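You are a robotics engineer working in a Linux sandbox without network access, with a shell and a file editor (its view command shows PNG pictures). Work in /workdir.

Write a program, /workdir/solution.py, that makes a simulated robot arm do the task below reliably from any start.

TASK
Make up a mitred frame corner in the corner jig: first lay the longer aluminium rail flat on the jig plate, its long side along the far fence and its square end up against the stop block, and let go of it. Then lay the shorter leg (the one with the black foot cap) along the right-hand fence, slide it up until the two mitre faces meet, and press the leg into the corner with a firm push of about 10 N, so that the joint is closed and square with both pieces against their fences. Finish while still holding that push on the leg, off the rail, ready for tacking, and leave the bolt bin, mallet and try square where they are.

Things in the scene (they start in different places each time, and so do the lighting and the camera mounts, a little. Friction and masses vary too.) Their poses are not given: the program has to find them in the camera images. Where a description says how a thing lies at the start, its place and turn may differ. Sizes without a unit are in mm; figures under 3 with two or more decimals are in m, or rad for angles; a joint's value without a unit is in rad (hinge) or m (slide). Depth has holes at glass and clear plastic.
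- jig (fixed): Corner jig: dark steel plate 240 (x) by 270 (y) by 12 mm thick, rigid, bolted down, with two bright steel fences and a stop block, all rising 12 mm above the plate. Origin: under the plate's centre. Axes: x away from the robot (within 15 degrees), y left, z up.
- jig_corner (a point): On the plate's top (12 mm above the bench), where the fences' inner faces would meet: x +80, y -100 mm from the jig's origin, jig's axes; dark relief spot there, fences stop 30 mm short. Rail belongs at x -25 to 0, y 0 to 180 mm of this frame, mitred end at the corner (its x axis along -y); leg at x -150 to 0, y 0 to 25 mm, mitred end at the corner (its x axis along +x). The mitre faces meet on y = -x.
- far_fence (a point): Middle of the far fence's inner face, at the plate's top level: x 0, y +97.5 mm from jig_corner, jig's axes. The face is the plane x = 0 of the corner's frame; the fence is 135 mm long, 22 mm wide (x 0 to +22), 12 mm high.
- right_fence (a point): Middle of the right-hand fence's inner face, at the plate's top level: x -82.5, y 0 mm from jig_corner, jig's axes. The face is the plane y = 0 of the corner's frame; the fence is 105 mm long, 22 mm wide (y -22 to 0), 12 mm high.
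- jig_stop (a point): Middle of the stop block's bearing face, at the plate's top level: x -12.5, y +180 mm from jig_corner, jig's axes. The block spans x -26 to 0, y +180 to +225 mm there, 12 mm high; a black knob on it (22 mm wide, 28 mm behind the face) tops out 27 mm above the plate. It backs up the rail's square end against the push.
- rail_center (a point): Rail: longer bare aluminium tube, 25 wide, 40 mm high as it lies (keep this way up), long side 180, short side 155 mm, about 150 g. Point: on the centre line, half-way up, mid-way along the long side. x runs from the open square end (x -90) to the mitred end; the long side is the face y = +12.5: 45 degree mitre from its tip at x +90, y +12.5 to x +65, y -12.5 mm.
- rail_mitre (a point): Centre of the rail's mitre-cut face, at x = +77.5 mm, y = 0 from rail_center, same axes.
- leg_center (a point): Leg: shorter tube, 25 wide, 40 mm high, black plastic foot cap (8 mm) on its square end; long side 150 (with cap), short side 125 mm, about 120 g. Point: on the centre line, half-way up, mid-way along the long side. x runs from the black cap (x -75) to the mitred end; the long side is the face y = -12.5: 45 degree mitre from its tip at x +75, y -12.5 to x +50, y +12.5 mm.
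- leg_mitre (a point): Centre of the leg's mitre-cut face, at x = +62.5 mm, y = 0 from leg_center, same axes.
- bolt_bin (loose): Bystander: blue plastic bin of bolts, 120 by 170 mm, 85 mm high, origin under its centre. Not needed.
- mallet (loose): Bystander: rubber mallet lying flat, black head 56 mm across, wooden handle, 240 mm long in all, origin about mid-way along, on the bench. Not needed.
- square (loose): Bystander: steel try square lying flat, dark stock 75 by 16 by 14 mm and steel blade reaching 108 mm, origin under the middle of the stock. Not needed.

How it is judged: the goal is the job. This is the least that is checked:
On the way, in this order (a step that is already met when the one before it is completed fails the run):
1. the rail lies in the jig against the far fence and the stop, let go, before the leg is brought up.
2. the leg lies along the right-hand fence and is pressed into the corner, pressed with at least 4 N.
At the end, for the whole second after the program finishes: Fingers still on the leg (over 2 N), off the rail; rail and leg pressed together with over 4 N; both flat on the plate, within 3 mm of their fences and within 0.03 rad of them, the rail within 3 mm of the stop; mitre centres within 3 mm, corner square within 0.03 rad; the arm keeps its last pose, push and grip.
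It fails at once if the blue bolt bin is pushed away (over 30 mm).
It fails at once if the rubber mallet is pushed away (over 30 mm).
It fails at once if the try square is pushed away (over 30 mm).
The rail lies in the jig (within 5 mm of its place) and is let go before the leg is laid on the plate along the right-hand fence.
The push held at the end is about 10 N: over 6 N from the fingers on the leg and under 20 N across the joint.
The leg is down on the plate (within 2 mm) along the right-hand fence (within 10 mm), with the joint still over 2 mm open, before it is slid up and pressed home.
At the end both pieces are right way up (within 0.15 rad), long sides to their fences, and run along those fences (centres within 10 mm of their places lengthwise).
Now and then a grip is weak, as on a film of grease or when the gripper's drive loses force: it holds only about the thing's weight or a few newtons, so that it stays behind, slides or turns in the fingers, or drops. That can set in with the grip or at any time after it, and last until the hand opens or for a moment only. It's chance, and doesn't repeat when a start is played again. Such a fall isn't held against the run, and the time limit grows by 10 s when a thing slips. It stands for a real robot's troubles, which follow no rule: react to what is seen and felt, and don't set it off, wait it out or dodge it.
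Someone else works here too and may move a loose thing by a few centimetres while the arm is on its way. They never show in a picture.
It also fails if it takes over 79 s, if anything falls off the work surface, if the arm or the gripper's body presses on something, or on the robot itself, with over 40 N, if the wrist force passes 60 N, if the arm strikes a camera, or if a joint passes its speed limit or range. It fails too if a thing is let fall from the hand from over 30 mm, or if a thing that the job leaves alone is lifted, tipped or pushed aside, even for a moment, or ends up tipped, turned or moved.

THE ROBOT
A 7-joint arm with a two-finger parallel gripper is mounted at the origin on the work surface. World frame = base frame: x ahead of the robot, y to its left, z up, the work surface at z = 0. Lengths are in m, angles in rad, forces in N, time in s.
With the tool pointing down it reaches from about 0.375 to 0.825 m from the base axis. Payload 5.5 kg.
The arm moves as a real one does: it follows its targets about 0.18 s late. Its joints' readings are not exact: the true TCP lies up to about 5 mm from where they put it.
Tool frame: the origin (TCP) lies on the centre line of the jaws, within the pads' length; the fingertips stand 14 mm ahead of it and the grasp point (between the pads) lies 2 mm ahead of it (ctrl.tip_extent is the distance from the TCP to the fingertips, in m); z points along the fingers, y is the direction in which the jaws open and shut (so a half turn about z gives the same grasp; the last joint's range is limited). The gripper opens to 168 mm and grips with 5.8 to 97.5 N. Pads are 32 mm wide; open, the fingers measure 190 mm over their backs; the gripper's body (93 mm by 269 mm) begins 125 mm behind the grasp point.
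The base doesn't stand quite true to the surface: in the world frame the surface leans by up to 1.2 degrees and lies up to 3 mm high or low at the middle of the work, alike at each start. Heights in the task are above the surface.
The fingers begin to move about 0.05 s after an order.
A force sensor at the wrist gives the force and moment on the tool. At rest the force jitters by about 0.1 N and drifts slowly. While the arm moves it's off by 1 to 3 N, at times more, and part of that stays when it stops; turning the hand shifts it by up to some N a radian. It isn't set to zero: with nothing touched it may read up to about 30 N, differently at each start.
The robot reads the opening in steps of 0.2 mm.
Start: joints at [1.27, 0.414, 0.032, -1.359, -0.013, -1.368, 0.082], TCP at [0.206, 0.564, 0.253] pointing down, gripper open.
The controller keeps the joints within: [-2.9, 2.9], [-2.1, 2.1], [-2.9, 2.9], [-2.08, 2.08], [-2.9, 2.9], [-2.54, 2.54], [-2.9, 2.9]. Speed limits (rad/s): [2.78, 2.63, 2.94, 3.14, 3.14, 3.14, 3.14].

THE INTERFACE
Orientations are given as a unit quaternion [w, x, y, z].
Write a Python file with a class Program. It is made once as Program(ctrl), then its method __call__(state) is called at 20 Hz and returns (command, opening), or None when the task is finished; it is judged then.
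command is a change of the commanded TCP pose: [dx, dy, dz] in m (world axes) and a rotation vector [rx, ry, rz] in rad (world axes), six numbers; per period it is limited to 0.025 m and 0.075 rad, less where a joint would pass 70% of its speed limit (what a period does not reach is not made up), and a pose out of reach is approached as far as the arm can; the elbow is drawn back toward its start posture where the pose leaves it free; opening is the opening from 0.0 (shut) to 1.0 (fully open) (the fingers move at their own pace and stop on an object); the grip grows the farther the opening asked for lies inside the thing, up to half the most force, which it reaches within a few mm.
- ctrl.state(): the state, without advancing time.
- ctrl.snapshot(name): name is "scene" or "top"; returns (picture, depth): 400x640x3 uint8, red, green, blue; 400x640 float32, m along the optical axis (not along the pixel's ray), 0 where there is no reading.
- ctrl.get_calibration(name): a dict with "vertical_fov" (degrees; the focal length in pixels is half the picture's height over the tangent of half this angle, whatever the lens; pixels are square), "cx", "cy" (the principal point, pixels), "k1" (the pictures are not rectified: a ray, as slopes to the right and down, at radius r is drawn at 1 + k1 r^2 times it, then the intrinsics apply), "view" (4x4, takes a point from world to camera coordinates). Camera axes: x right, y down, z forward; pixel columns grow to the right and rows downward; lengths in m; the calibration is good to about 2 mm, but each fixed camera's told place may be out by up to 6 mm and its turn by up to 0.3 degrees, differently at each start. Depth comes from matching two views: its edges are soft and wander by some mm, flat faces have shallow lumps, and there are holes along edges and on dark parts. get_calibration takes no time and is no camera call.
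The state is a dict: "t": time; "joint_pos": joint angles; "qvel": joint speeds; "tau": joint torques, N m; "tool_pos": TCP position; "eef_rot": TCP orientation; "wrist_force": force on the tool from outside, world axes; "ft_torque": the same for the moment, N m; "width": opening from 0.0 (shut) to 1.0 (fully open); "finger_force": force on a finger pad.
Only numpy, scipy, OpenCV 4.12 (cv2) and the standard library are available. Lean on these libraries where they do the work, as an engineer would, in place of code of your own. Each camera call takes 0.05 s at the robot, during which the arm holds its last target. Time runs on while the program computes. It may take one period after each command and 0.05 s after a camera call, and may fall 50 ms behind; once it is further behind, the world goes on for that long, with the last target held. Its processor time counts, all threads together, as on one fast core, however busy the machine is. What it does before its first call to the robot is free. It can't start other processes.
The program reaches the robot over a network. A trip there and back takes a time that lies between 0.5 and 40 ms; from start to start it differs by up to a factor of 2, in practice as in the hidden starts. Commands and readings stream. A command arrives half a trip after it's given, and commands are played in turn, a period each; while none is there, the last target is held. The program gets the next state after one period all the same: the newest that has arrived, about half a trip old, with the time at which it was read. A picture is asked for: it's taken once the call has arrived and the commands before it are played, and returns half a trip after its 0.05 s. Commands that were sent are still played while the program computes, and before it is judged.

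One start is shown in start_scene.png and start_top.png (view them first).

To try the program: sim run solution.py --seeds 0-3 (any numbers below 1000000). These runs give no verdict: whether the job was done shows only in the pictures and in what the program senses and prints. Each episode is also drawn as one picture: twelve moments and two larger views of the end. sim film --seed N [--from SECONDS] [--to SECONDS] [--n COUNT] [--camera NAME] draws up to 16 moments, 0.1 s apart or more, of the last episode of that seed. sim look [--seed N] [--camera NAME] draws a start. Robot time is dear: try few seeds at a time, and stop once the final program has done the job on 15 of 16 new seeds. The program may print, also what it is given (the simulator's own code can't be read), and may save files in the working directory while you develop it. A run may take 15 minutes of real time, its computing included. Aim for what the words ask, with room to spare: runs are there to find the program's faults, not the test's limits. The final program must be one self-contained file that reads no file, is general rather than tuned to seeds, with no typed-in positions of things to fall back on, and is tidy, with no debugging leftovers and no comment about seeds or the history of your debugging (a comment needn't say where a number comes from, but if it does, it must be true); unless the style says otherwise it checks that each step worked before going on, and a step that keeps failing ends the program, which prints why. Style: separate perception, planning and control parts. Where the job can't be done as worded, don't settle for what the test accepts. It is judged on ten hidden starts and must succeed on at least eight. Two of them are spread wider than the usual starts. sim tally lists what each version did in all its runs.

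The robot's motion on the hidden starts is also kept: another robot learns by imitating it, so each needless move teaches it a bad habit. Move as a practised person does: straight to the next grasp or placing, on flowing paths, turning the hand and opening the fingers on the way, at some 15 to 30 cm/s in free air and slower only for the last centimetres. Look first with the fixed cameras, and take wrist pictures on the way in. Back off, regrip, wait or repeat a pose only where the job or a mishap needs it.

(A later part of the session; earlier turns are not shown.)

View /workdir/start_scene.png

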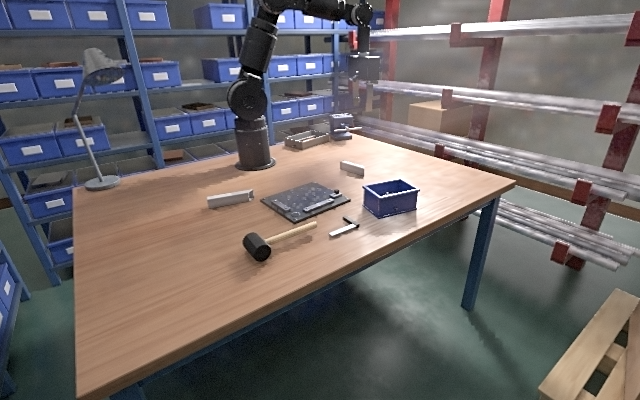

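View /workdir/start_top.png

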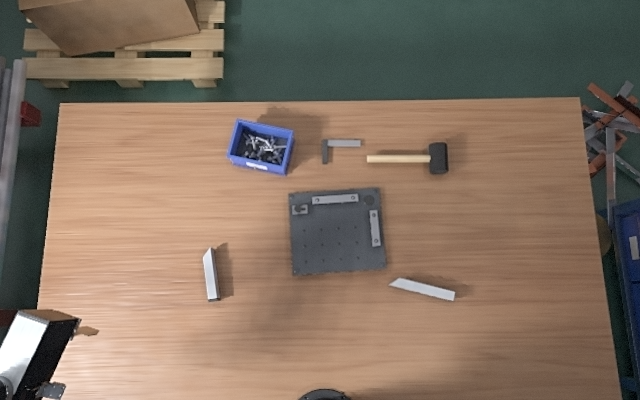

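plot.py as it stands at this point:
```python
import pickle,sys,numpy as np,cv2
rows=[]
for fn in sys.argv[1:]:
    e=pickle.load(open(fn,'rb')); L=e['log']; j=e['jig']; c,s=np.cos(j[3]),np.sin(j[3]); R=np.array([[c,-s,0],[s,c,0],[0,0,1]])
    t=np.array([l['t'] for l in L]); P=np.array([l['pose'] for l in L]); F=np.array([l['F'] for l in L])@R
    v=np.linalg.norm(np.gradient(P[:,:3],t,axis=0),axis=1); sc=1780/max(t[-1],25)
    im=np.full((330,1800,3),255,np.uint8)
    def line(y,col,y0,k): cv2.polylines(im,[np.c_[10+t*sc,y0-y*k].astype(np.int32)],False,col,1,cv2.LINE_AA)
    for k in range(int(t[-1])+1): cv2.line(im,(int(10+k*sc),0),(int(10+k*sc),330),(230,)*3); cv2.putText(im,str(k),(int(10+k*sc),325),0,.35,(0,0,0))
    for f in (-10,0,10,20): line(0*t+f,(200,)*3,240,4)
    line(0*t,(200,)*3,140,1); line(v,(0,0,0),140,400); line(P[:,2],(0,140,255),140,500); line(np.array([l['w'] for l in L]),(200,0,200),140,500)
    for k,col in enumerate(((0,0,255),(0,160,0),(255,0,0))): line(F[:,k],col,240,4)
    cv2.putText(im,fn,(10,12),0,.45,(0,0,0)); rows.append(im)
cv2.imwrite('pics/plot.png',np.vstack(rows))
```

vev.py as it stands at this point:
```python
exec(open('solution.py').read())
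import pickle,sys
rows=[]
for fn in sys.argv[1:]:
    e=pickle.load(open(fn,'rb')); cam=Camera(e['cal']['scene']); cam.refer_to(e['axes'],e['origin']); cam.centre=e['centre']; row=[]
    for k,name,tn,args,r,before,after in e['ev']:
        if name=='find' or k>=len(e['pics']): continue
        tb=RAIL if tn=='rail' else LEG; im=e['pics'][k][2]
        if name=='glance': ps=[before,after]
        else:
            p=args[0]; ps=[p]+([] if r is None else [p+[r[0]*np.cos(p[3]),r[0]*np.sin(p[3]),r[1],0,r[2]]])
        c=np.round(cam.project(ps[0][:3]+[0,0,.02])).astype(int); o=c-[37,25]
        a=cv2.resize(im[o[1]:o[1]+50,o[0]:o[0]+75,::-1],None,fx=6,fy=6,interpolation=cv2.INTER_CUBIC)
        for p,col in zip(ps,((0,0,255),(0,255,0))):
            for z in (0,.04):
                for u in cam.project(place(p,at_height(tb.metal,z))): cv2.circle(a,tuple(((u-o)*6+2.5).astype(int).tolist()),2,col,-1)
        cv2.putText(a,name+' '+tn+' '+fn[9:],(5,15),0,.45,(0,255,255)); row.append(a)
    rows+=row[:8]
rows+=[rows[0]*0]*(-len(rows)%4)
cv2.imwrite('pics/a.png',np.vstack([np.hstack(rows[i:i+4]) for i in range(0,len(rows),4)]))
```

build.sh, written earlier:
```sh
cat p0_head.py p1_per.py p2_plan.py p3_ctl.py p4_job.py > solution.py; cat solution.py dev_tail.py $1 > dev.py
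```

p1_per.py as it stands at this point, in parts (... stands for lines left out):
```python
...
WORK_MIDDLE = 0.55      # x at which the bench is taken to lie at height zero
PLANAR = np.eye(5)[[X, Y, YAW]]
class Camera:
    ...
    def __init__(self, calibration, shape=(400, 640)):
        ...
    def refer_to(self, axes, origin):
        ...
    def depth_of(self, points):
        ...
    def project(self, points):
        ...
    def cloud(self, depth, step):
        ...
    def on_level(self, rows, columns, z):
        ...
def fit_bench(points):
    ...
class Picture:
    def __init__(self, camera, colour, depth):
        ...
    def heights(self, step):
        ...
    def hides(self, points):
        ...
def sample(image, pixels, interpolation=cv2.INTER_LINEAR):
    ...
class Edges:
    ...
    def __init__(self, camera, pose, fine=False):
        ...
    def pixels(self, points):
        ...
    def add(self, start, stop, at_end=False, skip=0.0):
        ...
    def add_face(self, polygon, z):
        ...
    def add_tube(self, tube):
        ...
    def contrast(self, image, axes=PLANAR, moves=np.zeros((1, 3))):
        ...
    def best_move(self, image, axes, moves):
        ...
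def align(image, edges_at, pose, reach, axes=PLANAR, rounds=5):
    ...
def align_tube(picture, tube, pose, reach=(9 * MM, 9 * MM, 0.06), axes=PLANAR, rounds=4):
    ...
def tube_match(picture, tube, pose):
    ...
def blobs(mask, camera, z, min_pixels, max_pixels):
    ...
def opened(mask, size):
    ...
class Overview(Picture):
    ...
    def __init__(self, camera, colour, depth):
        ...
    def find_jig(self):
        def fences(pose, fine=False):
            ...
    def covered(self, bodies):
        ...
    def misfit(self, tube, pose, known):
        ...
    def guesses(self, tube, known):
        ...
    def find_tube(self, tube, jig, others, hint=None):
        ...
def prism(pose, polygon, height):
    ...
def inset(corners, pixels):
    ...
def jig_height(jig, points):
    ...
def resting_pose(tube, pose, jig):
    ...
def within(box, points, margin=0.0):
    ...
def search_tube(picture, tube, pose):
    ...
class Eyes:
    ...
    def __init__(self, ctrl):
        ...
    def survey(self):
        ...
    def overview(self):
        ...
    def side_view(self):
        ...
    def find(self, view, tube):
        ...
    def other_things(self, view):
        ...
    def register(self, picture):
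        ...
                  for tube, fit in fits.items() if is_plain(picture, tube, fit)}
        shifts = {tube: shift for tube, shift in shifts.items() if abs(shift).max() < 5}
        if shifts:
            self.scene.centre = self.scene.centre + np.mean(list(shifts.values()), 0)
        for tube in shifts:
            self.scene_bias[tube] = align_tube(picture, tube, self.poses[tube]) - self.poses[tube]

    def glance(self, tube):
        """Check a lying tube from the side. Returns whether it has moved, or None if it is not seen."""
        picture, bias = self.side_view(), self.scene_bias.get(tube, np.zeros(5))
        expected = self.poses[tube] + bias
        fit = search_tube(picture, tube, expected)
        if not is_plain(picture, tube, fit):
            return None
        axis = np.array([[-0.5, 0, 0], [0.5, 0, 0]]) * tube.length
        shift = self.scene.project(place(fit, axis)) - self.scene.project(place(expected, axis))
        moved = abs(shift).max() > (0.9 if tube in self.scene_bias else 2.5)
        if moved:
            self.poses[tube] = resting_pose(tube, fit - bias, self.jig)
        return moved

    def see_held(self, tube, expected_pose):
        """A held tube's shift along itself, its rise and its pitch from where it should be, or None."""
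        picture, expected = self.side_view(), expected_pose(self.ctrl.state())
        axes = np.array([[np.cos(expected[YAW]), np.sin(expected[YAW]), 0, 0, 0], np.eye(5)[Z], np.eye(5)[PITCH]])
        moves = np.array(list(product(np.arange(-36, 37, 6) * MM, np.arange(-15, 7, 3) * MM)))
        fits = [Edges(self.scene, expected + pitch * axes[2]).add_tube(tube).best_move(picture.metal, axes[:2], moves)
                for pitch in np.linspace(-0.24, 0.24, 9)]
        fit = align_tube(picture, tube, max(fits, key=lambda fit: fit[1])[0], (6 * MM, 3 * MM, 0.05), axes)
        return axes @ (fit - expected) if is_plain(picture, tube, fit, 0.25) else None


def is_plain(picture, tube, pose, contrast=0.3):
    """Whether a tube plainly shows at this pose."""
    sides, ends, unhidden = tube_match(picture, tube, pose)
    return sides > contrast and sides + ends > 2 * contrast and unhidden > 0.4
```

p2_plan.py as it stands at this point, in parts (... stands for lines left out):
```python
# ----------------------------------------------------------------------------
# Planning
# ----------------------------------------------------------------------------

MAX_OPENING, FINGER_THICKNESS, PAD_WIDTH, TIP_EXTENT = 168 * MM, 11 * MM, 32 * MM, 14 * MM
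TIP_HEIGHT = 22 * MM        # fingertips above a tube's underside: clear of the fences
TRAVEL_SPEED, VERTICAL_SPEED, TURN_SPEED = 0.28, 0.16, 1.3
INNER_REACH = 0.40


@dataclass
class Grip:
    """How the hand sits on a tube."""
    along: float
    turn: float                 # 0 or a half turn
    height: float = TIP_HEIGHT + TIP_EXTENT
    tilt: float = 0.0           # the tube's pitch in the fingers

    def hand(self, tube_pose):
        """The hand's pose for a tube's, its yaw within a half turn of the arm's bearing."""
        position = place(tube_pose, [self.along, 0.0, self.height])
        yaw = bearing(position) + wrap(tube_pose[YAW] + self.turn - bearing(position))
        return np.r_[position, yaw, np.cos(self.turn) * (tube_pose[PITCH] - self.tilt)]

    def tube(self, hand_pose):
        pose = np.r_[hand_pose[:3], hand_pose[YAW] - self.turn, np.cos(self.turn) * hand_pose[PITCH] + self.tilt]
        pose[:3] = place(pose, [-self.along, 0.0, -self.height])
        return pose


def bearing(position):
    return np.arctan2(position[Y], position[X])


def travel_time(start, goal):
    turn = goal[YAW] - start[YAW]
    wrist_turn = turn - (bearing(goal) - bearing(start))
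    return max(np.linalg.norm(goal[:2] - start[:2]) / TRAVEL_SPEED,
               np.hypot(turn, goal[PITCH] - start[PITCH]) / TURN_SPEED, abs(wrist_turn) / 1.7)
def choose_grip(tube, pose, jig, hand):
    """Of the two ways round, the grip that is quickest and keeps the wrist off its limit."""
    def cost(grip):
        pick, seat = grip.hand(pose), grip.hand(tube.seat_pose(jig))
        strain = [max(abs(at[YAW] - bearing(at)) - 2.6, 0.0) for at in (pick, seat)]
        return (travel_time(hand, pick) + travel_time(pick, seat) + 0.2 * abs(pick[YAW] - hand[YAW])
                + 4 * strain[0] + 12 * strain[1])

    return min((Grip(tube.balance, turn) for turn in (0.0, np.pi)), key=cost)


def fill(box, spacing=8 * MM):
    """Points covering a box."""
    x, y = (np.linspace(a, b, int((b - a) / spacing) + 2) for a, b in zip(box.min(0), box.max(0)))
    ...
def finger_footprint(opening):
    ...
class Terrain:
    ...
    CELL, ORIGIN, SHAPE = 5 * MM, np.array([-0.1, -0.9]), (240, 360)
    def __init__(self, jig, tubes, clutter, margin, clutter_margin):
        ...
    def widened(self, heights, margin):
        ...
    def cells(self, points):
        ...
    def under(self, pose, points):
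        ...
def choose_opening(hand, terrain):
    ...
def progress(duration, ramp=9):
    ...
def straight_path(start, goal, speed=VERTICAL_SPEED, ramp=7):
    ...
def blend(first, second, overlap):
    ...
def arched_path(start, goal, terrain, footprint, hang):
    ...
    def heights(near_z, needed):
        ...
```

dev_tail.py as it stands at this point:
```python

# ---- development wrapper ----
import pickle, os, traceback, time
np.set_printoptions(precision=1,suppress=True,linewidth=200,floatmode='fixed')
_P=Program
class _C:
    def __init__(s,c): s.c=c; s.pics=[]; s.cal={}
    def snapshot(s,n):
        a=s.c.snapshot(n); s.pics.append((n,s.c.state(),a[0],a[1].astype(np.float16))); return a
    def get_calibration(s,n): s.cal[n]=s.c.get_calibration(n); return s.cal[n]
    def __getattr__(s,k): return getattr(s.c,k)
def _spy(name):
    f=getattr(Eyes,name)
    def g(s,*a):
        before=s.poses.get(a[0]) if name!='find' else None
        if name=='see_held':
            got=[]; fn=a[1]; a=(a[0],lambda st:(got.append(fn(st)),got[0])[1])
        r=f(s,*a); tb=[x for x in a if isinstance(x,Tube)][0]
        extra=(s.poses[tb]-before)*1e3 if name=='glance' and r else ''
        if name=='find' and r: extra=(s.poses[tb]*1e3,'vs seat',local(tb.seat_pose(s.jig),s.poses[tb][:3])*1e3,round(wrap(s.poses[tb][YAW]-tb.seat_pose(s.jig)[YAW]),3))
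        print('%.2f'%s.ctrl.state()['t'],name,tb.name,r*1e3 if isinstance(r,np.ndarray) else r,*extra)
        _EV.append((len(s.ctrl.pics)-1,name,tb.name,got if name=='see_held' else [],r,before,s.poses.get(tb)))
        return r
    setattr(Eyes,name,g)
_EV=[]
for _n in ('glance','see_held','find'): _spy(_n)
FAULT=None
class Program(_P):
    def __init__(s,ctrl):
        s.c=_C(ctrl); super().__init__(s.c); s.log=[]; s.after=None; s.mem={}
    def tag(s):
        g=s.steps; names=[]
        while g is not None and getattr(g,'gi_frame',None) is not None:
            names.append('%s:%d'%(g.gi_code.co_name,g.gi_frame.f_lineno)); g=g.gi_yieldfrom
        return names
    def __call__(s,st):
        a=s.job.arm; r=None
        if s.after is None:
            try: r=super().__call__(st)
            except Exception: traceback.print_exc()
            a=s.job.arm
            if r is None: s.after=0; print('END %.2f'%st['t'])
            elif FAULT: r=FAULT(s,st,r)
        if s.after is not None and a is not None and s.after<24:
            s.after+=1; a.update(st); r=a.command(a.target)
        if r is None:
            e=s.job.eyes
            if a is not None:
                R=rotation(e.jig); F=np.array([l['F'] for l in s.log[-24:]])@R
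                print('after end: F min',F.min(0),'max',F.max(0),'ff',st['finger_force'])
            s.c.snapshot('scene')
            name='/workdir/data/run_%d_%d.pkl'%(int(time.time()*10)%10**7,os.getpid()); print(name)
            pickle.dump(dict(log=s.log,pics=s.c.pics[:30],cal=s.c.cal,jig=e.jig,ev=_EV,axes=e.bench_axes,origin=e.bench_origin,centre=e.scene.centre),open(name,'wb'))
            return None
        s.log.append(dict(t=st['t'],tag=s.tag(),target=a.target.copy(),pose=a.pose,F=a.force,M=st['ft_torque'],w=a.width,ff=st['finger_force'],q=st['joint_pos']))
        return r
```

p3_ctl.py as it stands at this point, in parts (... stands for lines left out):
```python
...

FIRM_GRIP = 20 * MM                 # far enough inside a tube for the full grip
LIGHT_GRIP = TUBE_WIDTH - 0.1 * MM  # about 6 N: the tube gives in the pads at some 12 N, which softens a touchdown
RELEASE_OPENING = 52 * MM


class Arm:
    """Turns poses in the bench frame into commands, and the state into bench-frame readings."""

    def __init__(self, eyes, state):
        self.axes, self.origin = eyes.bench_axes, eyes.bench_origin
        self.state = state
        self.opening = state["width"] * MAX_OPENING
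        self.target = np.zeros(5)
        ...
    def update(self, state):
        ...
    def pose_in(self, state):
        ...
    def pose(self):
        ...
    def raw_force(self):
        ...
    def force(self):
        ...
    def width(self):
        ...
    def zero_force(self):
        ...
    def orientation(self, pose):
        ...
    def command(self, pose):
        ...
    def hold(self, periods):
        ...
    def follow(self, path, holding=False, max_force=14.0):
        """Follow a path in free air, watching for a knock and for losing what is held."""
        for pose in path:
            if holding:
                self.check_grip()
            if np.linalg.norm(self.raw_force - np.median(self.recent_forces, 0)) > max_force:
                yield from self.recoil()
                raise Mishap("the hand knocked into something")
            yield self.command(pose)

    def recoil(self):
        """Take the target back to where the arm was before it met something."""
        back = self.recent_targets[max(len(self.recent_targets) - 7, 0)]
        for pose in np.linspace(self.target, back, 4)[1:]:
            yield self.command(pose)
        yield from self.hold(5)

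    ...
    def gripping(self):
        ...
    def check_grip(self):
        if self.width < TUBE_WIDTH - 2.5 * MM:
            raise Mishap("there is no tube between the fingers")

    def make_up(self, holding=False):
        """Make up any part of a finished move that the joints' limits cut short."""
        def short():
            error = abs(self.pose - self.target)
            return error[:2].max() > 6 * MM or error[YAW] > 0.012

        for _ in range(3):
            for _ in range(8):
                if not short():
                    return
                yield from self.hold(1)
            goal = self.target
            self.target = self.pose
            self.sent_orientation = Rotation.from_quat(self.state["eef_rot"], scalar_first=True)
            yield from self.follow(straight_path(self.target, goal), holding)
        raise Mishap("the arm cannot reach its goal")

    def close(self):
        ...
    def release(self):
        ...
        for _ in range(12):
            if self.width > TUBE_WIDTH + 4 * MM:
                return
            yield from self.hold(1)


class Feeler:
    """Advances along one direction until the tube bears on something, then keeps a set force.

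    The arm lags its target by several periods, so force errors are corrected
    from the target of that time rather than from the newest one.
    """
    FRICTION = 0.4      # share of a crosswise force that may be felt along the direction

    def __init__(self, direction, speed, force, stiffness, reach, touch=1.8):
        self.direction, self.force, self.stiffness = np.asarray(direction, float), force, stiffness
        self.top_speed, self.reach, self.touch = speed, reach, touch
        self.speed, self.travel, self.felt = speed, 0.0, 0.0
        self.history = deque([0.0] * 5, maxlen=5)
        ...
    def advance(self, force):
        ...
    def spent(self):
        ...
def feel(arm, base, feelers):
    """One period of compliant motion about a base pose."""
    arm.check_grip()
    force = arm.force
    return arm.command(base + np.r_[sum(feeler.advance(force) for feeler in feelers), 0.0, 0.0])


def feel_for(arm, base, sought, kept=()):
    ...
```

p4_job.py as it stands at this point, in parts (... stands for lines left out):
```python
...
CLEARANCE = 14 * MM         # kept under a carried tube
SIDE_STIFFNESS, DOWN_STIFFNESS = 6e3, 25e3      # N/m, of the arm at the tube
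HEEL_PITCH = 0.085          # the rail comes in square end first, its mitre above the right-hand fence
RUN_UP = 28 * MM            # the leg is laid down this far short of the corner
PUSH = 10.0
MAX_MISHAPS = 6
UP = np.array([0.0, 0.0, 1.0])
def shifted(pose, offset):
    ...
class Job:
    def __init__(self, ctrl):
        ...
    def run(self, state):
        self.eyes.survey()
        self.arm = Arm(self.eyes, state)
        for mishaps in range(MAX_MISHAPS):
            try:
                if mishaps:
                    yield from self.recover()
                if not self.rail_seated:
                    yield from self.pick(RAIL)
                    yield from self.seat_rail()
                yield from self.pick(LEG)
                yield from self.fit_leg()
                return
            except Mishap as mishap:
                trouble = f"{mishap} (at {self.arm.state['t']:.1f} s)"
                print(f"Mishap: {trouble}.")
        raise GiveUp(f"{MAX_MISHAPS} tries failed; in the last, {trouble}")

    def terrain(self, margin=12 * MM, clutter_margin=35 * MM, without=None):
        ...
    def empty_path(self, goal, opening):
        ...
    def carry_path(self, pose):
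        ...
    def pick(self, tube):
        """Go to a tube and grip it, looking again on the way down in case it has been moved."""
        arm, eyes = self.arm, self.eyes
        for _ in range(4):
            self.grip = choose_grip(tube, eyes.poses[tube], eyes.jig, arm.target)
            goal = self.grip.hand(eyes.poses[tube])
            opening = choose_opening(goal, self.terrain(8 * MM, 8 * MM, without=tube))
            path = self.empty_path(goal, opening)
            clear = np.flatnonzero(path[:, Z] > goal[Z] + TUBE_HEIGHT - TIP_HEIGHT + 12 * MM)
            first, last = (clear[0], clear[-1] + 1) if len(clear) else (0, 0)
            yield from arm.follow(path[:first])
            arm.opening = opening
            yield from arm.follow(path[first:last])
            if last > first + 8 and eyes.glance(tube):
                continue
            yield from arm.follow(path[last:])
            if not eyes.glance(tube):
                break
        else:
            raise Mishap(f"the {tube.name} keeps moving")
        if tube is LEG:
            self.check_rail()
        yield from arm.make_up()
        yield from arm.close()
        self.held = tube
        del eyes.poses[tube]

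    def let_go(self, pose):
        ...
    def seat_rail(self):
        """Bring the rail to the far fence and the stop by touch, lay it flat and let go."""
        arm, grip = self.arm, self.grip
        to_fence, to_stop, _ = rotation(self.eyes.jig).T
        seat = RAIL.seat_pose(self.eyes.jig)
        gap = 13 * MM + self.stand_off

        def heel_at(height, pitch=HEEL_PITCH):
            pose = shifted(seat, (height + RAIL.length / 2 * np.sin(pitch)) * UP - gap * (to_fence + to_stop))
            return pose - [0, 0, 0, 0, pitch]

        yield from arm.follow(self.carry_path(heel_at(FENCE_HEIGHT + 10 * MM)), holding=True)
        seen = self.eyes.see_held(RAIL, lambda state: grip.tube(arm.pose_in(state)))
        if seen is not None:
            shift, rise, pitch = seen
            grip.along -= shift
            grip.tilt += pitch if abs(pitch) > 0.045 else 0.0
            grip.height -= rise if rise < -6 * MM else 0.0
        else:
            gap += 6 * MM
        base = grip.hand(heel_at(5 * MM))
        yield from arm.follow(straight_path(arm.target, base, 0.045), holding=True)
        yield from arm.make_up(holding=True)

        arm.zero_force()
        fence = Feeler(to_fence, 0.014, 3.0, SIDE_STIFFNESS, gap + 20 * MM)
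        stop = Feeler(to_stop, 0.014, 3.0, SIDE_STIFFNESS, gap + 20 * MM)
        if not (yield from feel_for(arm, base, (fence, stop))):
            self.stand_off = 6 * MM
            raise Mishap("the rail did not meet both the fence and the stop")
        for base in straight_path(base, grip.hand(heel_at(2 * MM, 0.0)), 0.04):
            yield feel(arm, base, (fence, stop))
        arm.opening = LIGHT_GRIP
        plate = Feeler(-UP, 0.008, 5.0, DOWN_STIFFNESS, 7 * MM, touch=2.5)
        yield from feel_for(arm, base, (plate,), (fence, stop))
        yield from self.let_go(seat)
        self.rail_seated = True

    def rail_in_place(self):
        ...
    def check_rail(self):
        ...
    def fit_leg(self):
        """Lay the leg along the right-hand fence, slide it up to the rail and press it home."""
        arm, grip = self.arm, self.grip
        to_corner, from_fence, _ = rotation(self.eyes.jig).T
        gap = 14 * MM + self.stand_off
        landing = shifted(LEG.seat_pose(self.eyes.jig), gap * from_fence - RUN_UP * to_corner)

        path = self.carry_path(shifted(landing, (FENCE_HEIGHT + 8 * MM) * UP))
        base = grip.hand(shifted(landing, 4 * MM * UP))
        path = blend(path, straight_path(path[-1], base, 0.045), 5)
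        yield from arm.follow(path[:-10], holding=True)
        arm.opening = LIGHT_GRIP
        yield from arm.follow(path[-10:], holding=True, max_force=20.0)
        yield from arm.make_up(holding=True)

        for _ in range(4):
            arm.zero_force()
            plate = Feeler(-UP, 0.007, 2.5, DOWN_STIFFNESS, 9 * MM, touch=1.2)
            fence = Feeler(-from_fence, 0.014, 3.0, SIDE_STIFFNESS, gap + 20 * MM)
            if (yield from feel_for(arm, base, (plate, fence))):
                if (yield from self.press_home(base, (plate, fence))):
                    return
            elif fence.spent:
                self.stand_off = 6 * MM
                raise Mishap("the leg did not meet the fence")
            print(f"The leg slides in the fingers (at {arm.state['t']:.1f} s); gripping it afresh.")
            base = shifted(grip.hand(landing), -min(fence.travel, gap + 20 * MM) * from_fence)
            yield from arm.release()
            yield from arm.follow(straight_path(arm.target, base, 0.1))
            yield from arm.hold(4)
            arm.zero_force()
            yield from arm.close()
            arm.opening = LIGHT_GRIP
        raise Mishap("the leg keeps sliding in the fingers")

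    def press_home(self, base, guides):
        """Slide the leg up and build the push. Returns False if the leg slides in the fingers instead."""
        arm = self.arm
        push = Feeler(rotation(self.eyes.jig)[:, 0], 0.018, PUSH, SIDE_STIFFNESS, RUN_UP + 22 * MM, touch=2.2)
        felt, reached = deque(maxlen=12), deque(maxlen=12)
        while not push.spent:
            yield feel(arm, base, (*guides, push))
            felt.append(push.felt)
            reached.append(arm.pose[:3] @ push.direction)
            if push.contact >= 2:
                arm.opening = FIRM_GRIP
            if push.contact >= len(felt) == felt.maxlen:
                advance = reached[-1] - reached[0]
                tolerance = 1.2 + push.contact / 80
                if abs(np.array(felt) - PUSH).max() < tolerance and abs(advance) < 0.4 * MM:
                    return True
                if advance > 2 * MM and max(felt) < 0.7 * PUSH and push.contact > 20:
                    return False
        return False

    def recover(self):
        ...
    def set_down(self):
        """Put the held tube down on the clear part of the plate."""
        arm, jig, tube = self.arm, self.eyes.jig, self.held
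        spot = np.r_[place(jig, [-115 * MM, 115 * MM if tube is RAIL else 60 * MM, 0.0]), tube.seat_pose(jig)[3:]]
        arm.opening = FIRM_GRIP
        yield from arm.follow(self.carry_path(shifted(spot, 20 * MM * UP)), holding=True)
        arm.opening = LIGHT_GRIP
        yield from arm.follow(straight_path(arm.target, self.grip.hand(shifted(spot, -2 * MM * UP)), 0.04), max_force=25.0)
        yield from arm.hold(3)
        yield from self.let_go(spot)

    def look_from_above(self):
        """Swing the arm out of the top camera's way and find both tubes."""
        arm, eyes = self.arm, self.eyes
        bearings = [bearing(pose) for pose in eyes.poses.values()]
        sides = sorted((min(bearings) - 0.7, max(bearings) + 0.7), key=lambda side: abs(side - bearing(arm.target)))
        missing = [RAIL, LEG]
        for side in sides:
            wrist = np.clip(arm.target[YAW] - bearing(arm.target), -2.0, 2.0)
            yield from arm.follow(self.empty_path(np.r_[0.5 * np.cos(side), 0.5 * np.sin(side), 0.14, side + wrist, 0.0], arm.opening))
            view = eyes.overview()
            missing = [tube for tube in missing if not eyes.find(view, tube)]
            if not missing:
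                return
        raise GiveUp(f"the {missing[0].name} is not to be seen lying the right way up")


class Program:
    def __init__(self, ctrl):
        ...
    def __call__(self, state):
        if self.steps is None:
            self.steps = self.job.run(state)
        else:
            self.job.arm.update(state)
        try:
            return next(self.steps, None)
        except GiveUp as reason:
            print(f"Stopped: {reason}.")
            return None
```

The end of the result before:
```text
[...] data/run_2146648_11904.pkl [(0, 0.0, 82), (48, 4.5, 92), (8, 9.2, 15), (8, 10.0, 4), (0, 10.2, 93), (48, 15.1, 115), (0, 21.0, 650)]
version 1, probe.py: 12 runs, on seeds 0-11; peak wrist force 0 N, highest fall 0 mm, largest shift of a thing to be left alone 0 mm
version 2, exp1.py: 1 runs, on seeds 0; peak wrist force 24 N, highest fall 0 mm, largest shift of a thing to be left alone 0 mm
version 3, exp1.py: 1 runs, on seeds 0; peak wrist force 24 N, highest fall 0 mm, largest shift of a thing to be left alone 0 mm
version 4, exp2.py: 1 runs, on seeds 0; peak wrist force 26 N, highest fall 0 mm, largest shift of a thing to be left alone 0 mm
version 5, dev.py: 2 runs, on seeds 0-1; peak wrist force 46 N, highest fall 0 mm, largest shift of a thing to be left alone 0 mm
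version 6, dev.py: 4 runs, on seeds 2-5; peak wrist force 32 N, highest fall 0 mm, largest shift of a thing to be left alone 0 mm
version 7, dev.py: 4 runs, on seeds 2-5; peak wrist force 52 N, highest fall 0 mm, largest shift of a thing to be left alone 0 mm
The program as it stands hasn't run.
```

```bash
cd /workdir; mkdir -p old; mv data/run_* old/; python3 - <<'E'
s=open('p1_per.py').read()
i=s.index("    def glance"); j=s.index("def is_plain")
s=s[:i]+'''    def glance(self, tube):
        """Check a lying tube from the side. Returns whether it has moved, or None if it is not seen."""
        picture, bias = self.side_view(), self.scene_bias.get(tube, np.zeros(5))
        expected = self.poses[tube] + bias
        fit = search_tube(picture, tube, expected)
        if not is_plain(picture, tube, fit):
            return None
        ends = np.array([[-0.5, 0, 0], [0.5, 0, 0]]) * tube.length
        shifts = self.scene.project(place(fit, ends)) - self.scene.project(place(expected, ends))
        limit = 1.0 if tube in self.scene_bias else 2.5     # pixels
        moved = bool(abs(shifts.mean(0)).max() > limit or abs(shifts).max() > 2 * limit)
        if moved:
            self.poses[tube] = resting_pose(tube, fit - bias, self.jig)
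        return moved


'''+s[j:]
s=s.replace("def is_plain(picture, tube, pose, contrast=0.3):","def is_plain(picture, tube, pose):").replace("sides > contrast and sides + ends > 2 * contrast","sides > 0.3 and sides + ends > 0.6")
open('p1_per.py','w').write(s)

s=open('p2_plan.py').read()
i=s.index("@dataclass"); j=s.index("def bearing")
s=s[:i]+'''@dataclass
class Grip:
    """How the hand sits on a tube: over its centre of mass, one way round or the other."""
    tube: Tube
    turn: float     # 0 or a half turn

    def hand(self, tube_pose):
        """The hand's pose for the tube's, its yaw within a half turn of the arm's bearing."""
        position = place(tube_pose, [self.tube.balance, 0.0, GRIP_HEIGHT])
        yaw = bearing(position) + wrap(tube_pose[YAW] + self.turn - bearing(position))
        return np.r_[position, yaw, np.cos(self.turn) * tube_pose[PITCH]]

    def tube_pose(self, hand):
        pose = np.r_[hand[:3], hand[YAW] - self.turn, np.cos(self.turn) * hand[PITCH]]
        return np.r_[place(pose, [-self.tube.balance, 0.0, -GRIP_HEIGHT]), pose[3:]]

    @property
    def footprint(self):
        """The tube's outline in the hand's frame."""
        return self.tube.footprint - [self.tube.balance * np.cos(self.turn), 0.0]


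'''+s[j:]
s=s.replace("Grip(tube.balance, turn)","Grip(tube, turn)").replace("TRAVEL_SPEED, VERT","GRIP_HEIGHT = TIP_HEIGHT + TIP_EXTENT\nTRAVEL_SPEED, VERT",1)
open('p2_plan.py','w').write(s)
s=open('dev_tail.py').read().replace("('glance','see_held','find')","('glance','find')").replace("extra=(s.poses[tb]-before)*1e3 if","extra=((s.poses[tb]-before)*1e3,) if"); open('dev_tail.py','w').write(s)
E
cat > p3_ctl.py <<'E'
# ----------------------------------------------------------------------------
# Control. Motions are generators that yield one command per period.
# ----------------------------------------------------------------------------

# Openings asked for. The arm is very stiff, so a lighter grip, in which the
# tube can give, is what limits the force where the tube meets bench or plate.
FIRM_GRIP = TUBE_WIDTH - 5 * MM
PICK_GRIP = TUBE_WIDTH - 0.3 * MM       # about 13 N
LIGHT_GRIP = TUBE_WIDTH - 0.1 * MM      # about 6 N
RELEASE_OPENING = 52 * MM
KNOCK_FORCE = 16.0
UP = np.array([0.0, 0.0, 1.0])


def shifted(pose, offset):
    return pose + np.r_[offset, 0.0, 0.0]


class Arm:
    """Turns poses in the bench frame into commands, and the state into bench-frame readings."""

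    def __init__(self, axes, origin, state):
        self.axes, self.origin, self.state = axes, origin, state
        self.opening = self.width
        self.target = np.zeros(5)
        self.adopt_pose()
        self.recent_targets = deque([self.target] * 8, maxlen=8)
        self.recent_forces = deque([self.raw_force], maxlen=6)
        self.force_zero = self.raw_force

    def update(self, state):
        self.state = state
        self.recent_forces.append(self.raw_force)

    def adopt_pose(self):
        """Take the pose that the arm has settled in for its target."""
        self.target, self.target_orientation = self.pose, self.orientation

    @property
    def orientation(self):
        return Rotation.from_quat(self.state["eef_rot"], scalar_first=True)

    @property
    def pose(self):
        pointing = self.orientation.as_matrix()[:, 0] @ self.axes
        yaw = self.target[YAW] + wrap(np.arctan2(pointing[Y], pointing[X]) - self.target[YAW])
        return np.r_[(self.state["tool_pos"] - self.origin) @ self.axes, yaw, -np.arcsin(pointing[Z])]

    @property
    def raw_force(self):
        return self.state["wrist_force"] @ self.axes

    @property
    def force(self):
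        return self.raw_force - self.force_zero

    @property
    def width(self):
        return self.state["width"] * MAX_OPENING

    @property
    def gripping(self):
        return abs(self.width - TUBE_WIDTH) < 2.5 * MM

    def check_grip(self):
        if self.width < TUBE_WIDTH - 2.5 * MM:
            raise Mishap("there is no tube between the fingers")

    def zero_force(self):
        """Zero the force on the last readings, unless they show that something is being touched."""
        reading = np.median(self.recent_forces, 0)
        if np.linalg.norm(reading - self.force_zero) < 4.0:
            self.force_zero = reading

    def command(self, pose):
        orientation = Rotation.from_matrix(self.axes @ rotation(pose) @ np.diag([1.0, -1.0, -1.0]))
        change = np.r_[self.axes @ (pose[:3] - self.target[:3]), (orientation * self.target_orientation.inv()).as_rotvec()]
        self.target, self.target_orientation = np.array(pose), orientation
        self.recent_targets.append(self.target)
        return change, float(self.opening / MAX_OPENING)

    def hold(self, periods):
        for _ in range(periods):
            yield self.command(self.target)

    def follow(self, path, holding=False, max_force=KNOCK_FORCE):
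        """Follow a path in free air, watching for a knock and for losing what is held."""
        for pose in path:
            if holding and self.width < TUBE_WIDTH - 2.5 * MM:
                yield from self.brake()
                raise Mishap("the tube slipped out of the fingers")
            heading = self.recent_targets[-3][:3] - self.recent_targets[-6][:3]
            distance = np.linalg.norm(heading)
            if distance > 1 * MM and -self.force @ heading > max_force * distance:
                yield from self.recoil()
                raise Mishap("the hand knocked into something")
            if np.linalg.norm(self.force) < 6.0:
                self.force_zero = self.force_zero + 0.1 * self.force
            yield self.command(pose)

    def brake(self):
        step = self.recent_targets[-1] - self.recent_targets[-2]
        for share in (0.75, 0.5, 0.25):
            yield self.command(self.target + share * step * [1, 1, step[Z] > 0, 1, 1])

    def recoil(self):
        """Take the target back to where the arm was before it met something."""
        for pose in np.linspace(self.target, self.recent_targets[0], 5)[1:]:
            yield self.command(pose)
        yield from self.hold(5)

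    def make_up(self, holding=False):
        """Make up any part of a finished move that the joints' limits cut short."""
        for _ in range(3):
            for _ in range(10):
                error = abs(self.pose - self.target)
                if error[:2].max() < 7 * MM and error[YAW] < (0.012 if holding else 0.06):
                    return
                yield from self.hold(1)
            goal = self.target
            self.adopt_pose()
            yield from self.follow(straight_path(self.target, goal), holding)
        raise Mishap("the arm cannot reach its goal")

    def close(self):
        self.opening = PICK_GRIP
        for period in range(30):
            yield from self.hold(1)
            if self.width < TUBE_WIDTH + 0.6 * MM and self.state["finger_force"] > 3.0:
                return
            if period > 14:
                self.opening = FIRM_GRIP
            self.check_grip()
        raise Mishap("the fingers did not get a hold on the tube's sides")

    def release(self):
        self.opening = max(self.opening, RELEASE_OPENING)
        for _ in range(12):
            if self.width > min(TUBE_WIDTH + 4 * MM, self.opening - 4 * MM):
                return
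            yield from self.hold(1)


class Feeler:
    """Advances along one direction until the tube bears on something, then keeps a set force.

    The arm lags its target, so on contact the target is taken back to where
    it was some periods before. From there the force is trimmed slowly and
    with a dead band, since the joints' friction makes a brisk loop hunt.
    """
    FRICTION = 0.4          # share of a crosswise force that may be felt along the direction
    STIFFNESS = 4.5e3       # N/m, of the arm at rest

    def __init__(self, direction, speed, reach, force, band, gain=0.35 * MM, touch=1.8):
        self.direction, self.top_speed, self.reach = direction, speed, reach
        self.force, self.band, self.gain, self.touch = force, band, gain, touch
        self.speed, self.travel, self.felt = speed, 0.0, 0.0
        self.history = deque([0.0] * 5, maxlen=5)
        self.contact = 0    # periods in contact without a break

    def advance(self, force):
        self.felt = -force @ self.direction
        crosswise = np.linalg.norm(force + self.felt * self.direction)
        if self.felt > (0.5 * self.touch if self.contact else self.touch + self.FRICTION * crosswise):
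            if not self.contact:
                self.travel = min(self.travel, self.history[0] + (self.force - self.band) / self.STIFFNESS)
            error = self.force - self.felt
            self.travel += PERIOD * self.gain * (error - np.clip(error, -self.band, self.band))
            self.speed, self.contact = 0.0, self.contact + 1
        else:
            self.speed, self.contact = min(self.speed + self.top_speed / 60, self.top_speed), 0
            self.travel += PERIOD * self.speed
        self.travel = min(self.travel, self.reach)
        self.history.append(self.travel)
        return self.travel * self.direction

    @property
    def spent(self):
        return self.history[0] >= self.reach


def side_feeler(direction, reach):
    """Feels for a fence or the stop and then rests lightly against it."""
    return Feeler(direction, 0.014, reach, force=4.0, band=1.5)


def plate_feeler(reach, touch):
    return Feeler(-UP, 0.007, reach, force=3.0, band=2.0, gain=0.15 * MM, touch=touch)


def feel(arm, base, feelers):
    """One period of compliant motion about a base pose."""
    arm.check_grip()
    force = arm.force
    return arm.command(shifted(base, sum(feeler.advance(force) for feeler in feelers)))


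def feel_for(arm, base, sought, kept=()):
    """Advance the sought feelers until each has made contact. Returns False if one runs out of reach."""
    missing = list(sought)
    for _ in range(100):
        yield feel(arm, base, (*sought, *kept))
        missing = [feeler for feeler in missing if feeler.contact < 3]
        if not missing or any(feeler.spent for feeler in missing):
            break
    return not missing


E
cat > p4_job.py <<'E'
# ----------------------------------------------------------------------------
# The job
# ----------------------------------------------------------------------------

CLEARANCE = 14 * MM         # kept under a carried tube
FENCE_GAP = 14 * MM         # room left for the cameras' and the arm's errors when a tube is brought down
STOP_GAP = 19 * MM
RUN_UP = 28 * MM            # the leg is laid down this far short of the corner
HEEL_PITCH = 0.085          # the rail comes in square end first, its mitre above the right-hand fence
PUSH = 10.0
MAX_TRIES = 6


class Job:
    def __init__(self, ctrl):
        self.eyes = Eyes(ctrl)
        self.arm = None
        self.grip = None            # set while a tube is in the hand
        self.picked_at = None
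        self.rail = "loose"         # then "laid", "felt" if it met fence, stop and plate, and "seen" in place
        self.stand_off = 0.0        # extra room left to the fences once one has been missed

    def run(self, state):
        self.eyes.survey()
        self.arm = Arm(self.eyes.bench_axes, self.eyes.bench_origin, state)
        for tries in range(MAX_TRIES):
            try:
                if tries:
                    yield from self.recover()
                if self.rail == "loose":
                    yield from self.pick(RAIL)
                    yield from self.seat_rail()
                yield from self.pick(LEG)
                yield from self.fit_leg()
                return
            except Mishap as mishap:
                trouble = f"{mishap} (at {self.arm.state['t']:.1f} s)"
                print(f"Mishap: {trouble}.")
        raise GiveUp(f"{MAX_TRIES} tries failed; in the last, {trouble}")

    def terrain(self, margin=12 * MM, clutter_margin=35 * MM, without=None):
        tubes = {tube: pose for tube, pose in self.eyes.poses.items() if tube is not without}
        return Terrain(self.eyes.jig, tubes, self.eyes.clutter, margin, clutter_margin)

    def empty_path(self, goal, opening):
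        return arched_path(self.arm.target, goal, self.terrain(), finger_footprint(opening), TIP_EXTENT + 25 * MM)

    def pick(self, tube):
        """Go to a tube and grip it, looking again on the way down in case it has been moved."""
        arm, eyes = self.arm, self.eyes
        for look_again in (True, False):
            grip = choose_grip(tube, eyes.poses[tube], eyes.jig, arm.target)
            goal = grip.hand(eyes.poses[tube])
            opening = choose_opening(goal, self.terrain(8 * MM, 8 * MM, without=tube))
            path = self.empty_path(goal, opening)
            clear = np.flatnonzero(path[:, Z] > goal[Z] + TUBE_HEIGHT - TIP_HEIGHT + 14 * MM)
            first, last = (clear[0], clear[-1] + 1) if len(clear) else (0, 0)
            yield from arm.follow(path[:first])
            arm.opening = opening
            yield from arm.follow(path[first:last])
            if not (look_again and last > first + 8 and eyes.glance(tube)):
                yield from arm.follow(path[last:])
                break
        if tube is LEG:
            self.check_rail()
        yield from arm.make_up()
        yield from arm.close()
        self.grip, self.picked_at = grip, eyes.poses.pop(tube)

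    def carry(self, above, down, landing_grip):
        """Carry the tube to a pose above the jig and on, more slowly, down to another."""
        arm, grip = self.arm, self.grip
        path = arched_path(arm.target, grip.hand(above), self.terrain(), grip.footprint, GRIP_HEIGHT + CLEARANCE)
        descent = straight_path(path[-1], grip.hand(down), 0.045)
        path = blend(path, descent, 4)
        lifted, landing = 5, len(path) - len(descent)
        yield from arm.follow(path[:lifted], holding=True)
        arm.opening = FIRM_GRIP
        yield from arm.follow(path[lifted:landing], holding=True)
        arm.opening = landing_grip
        yield from arm.follow(path[landing:], holding=True, max_force=24.0)
        yield from arm.make_up(holding=True)
        arm.zero_force()

    def let_go(self, pose):
        yield from self.arm.release()
        self.eyes.poses[self.grip.tube], self.grip = pose, None

    def seat_rail(self):
        """Bring the rail to the far fence and the stop by touch, lay it flat and let go."""
        arm = self.arm
        to_fence, to_stop, _ = rotation(self.eyes.jig).T
        seat = RAIL.seat_pose(self.eyes.jig)
        fence_gap, stop_gap = FENCE_GAP + self.stand_off, STOP_GAP + self.stand_off

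        def heel_at(height, pitch=HEEL_PITCH):
            rise = height + RAIL.length / 2 * np.sin(pitch)
            return shifted(seat, rise * UP - fence_gap * to_fence - stop_gap * to_stop) - [0, 0, 0, 0, pitch]

        yield from self.carry(heel_at(FENCE_HEIGHT + 10 * MM), heel_at(5 * MM), FIRM_GRIP)
        base = arm.target
        guides = side_feeler(to_fence, fence_gap + 20 * MM), side_feeler(to_stop, stop_gap + 24 * MM)
        if not (yield from feel_for(arm, base, guides)):
            self.stand_off = 6 * MM
            raise Mishap("the rail did not meet both the fence and the stop")
        arm.opening = LIGHT_GRIP
        for base in straight_path(base, self.grip.hand(heel_at(2 * MM, 0.0)), 0.035):
            yield feel(arm, base, guides)
        on_plate = yield from feel_for(arm, base, (plate_feeler(7 * MM, touch=3.0),), guides)
        yield from self.let_go(seat)
        self.rail = "felt" if on_plate else "laid"

    def judge_rail(self):
        seat, pose = RAIL.seat_pose(self.eyes.jig), self.eyes.poses[RAIL]
        in_place = np.linalg.norm(pose[:3] - seat[:3]) < 4 * MM and abs(wrap(pose[YAW] - seat[YAW])) < 0.04
        self.rail = "seen" if in_place else "loose"

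    def check_rail(self):
        """See that the rail lies in its place; where the arm hides it, what was felt has to do."""
        if self.rail == "seen":
            return
        view = self.eyes.overview()
        if self.eyes.find(view, RAIL):
            self.judge_rail()
        elif tube_match(view, RAIL, self.eyes.poses[RAIL])[2] > 0.98:
            self.rail = "laid"
        if self.rail not in ("seen", "felt"):
            raise Mishap("the rail is not seen lying in its place")

    def fit_leg(self):
        """Lay the leg along the right-hand fence, slide it up to the rail and press it home."""
        arm = self.arm
        to_corner, from_fence, _ = rotation(self.eyes.jig).T
        gap = FENCE_GAP + self.stand_off
        landing = shifted(LEG.seat_pose(self.eyes.jig), gap * from_fence - RUN_UP * to_corner)
        yield from self.carry(shifted(landing, (FENCE_HEIGHT + 10 * MM) * UP), shifted(landing, 4 * MM * UP), LIGHT_GRIP)
        base = arm.target
        for _ in range(4):
            plate, fence = guides = plate_feeler(9 * MM, touch=1.2), side_feeler(-from_fence, gap + 20 * MM)
            if (yield from feel_for(arm, base, guides)):
                if (yield from self.press_home(base, guides)):
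                    return
            elif not plate.spent:
                self.stand_off = 6 * MM
                raise Mishap("the leg did not meet the fence")
            print(f"The leg slides in the fingers (at {arm.state['t']:.1f} s); gripping it afresh.")
            base = shifted(self.grip.hand(landing), (arm.pose[:3] - landing[:3]) @ from_fence * from_fence)
            yield from arm.release()
            yield from arm.follow(straight_path(arm.target, base, 0.1))
            yield from arm.hold(4)
            arm.zero_force()
            yield from arm.close()
            arm.opening = LIGHT_GRIP
        raise Mishap("the leg keeps sliding in the fingers")

    def press_home(self, base, guides):
        """Slide the leg up and build the push. Returns False if the leg slides in the fingers instead."""
        arm = self.arm
        push = Feeler(rotation(self.eyes.jig)[:, X], 0.017, RUN_UP + 22 * MM, force=PUSH, band=0.5, touch=2.2)
        felt, reached = deque(maxlen=12), deque(maxlen=12)
        while not push.spent:
            yield feel(arm, base, (*guides, push))
            felt.append(push.felt)
            reached.append(arm.pose[:3] @ push.direction)
            if push.contact >= 2:
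                arm.opening = FIRM_GRIP
            if push.contact < felt.maxlen:
                continue
            forces, advance = np.array(felt), reached[-1] - reached[0]
            if advance > 1 * MM and forces.max() < 0.75 * PUSH and push.contact > 20:
                return False
            patience = 1 + push.contact / 60
            if (abs(forces - PUSH).max() < 1.0 * patience and abs(forces[-4:].mean() - forces[:4].mean()) < 0.3 * patience
                    and abs(advance) < 0.3 * MM * patience and all(guide.felt < 6 * patience for guide in guides)):
                return True
        return False

    def recover(self):
        """Get the hand empty and the tubes' poses known again."""
        arm, eyes = self.arm, self.eyes
        if self.grip is None:
            yield from arm.release()
        elif arm.gripping:
            yield from self.set_down()
        else:
            tube, lost_at = self.grip.tube, self.grip.tube_pose(arm.pose)
            left_behind = np.linalg.norm(lost_at[:2] - self.picked_at[:2]) < 0.07
            yield from self.let_go(self.picked_at if left_behind else resting_pose(tube, lost_at, eyes.jig))
            if left_behind and eyes.glance(tube) is False:
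                return
        yield from self.look_from_above()
        self.judge_rail()

    def set_down(self):
        """Put the held tube down on the clear part of the plate."""
        arm, jig, tube = self.arm, self.eyes.jig, self.grip.tube
        spot = np.r_[place(jig, [-115 * MM, 115 * MM if tube is RAIL else 60 * MM, 0.0]), tube.seat_pose(jig)[3:]]
        yield from self.carry(shifted(spot, 22 * MM * UP), shifted(spot, 3 * MM * UP), LIGHT_GRIP)
        yield from feel_for(arm, arm.target, (plate_feeler(7 * MM, touch=3.0),))
        yield from self.let_go(spot)

    def look_from_above(self):
        """Swing the arm out of the top camera's way and find both tubes."""
        arm, eyes = self.arm, self.eyes
        bearings = [bearing(pose) for pose in eyes.poses.values()]
        sides = sorted((min(bearings) - 0.7, max(bearings) + 0.7), key=lambda side: abs(side - bearing(arm.target)))
        missing = [RAIL, LEG]
        for side in sides:
            wrist = np.clip(arm.target[YAW] - bearing(arm.target), -2.0, 2.0)
            aside = np.r_[0.5 * np.cos(side), 0.5 * np.sin(side), 0.14, side + wrist, 0.0]
            yield from arm.follow(self.empty_path(aside, arm.opening))
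            view = eyes.overview()
            missing = [tube for tube in missing if not eyes.find(view, tube)]
            if not missing:
                return
        raise GiveUp(f"the {missing[0].name} is not to be seen lying the right way up")


class Program:
    def __init__(self, ctrl):
        self.job = Job(ctrl)
        self.steps = None

    def __call__(self, state):
        if self.steps is None:
            self.steps = self.job.run(state)
        else:
            self.job.arm.update(state)
        try:
            return next(self.steps, None)
        except GiveUp as reason:
            print(f"Stopped: {reason}.")
            return None
E
sh build.sh; sim run dev.py --seeds 6-9 | grep -v -E ' 0.[0-2]. find|drawn'; python3 plot.py data/run_*; python3 vev.py data/run_*
```

View /workdir/pics/plot.png

```text
seed 6: ran (21.61 s, 0.07 s of it while the program computed)
  peaks (forces smoothed over 0.04 s; joint_speed as a share of its limit): {'wrist_N': 38.89, 'joint_speed': 0.47}
  printed:
    2.11 glance rail False
    11.39 glance leg False
    11.88 find rail True [  590.8   -24.7    12.0 -1633.8     0.0] vs seat [-1.3 -0.4  0.0] -0.003
    END 19.02
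    after end: F min [-13.2   2.8  -2.1] max [-10.7   3.3   0.2] ff 48.70306134223938
    /workdir/data/run_2148357_18328.pkl
seed 7: ran (23.8 s, 0.08 s of it while the program computed)
  peaks (forces smoothed over 0.04 s; joint_speed as a share of its limit): {'wrist_N': 45.81, 'joint_speed': 0.39}
  printed:
    3.48 glance rail False
    12.10 glance leg False
    12.57 find rail True [  689.5    62.2    12.0 -1706.8     0.0] vs seat [-1.1  0.5  0.0] -0.002
    END 21.23
    after end: F min [-9.4  3.3  2.7] max [-7.0  3.8  5.5] ff 48.67816150188446
    /workdir/data/run_2148363_18332.pkl
seed 8: ran (21.94 s, 0.08 s of it while the program computed)
  peaks (forces smoothed over 0.04 s; joint_speed as a share of its limit): {'wrist_N': 48.29, 'joint_speed': 0.45}; upsets: ['rail was moved 16 mm at 1.4 s']
  printed:
    1.78 glance rail True [ 7.5 13.9  0.0 39.8  0.0]
    10.65 glance leg False
    11.12 find rail True [  566.1    57.3    12.0 -1437.1     0.0] vs seat [-0.7  0.7  0.0] -0.007
    END 19.37
    after end: F min [-8.6  1.6  1.7] max [-4.8  3.1  5.4] ff 48.749409914016724
    /workdir/data/run_2148370_18329.pkl
seed 9: ran (25.05 s, 0.08 s of it while the program computed)
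  peaks (forces smoothed over 0.04 s; joint_speed as a share of its limit): {'wrist_N': 28.22, 'joint_speed': 0.43}; upsets: ['rail was moved 22 mm at 1.3 s']
  printed:
    1.65 glance rail True [-18.7 -14.2   0.0   0.0   0.0]
    10.12 glance leg False
    10.61 find rail True [  554.8     0.7    12.0 -1443.0     0.0] vs seat [-1.2  0.9  0.0] -0.007
    END 22.46
    after end: F min [-8.7  2.0  5.4] max [-6.8  3.4  8.8] ff 48.785932660102844
    /workdir/data/run_2148385_18330.pkl
4 run
```

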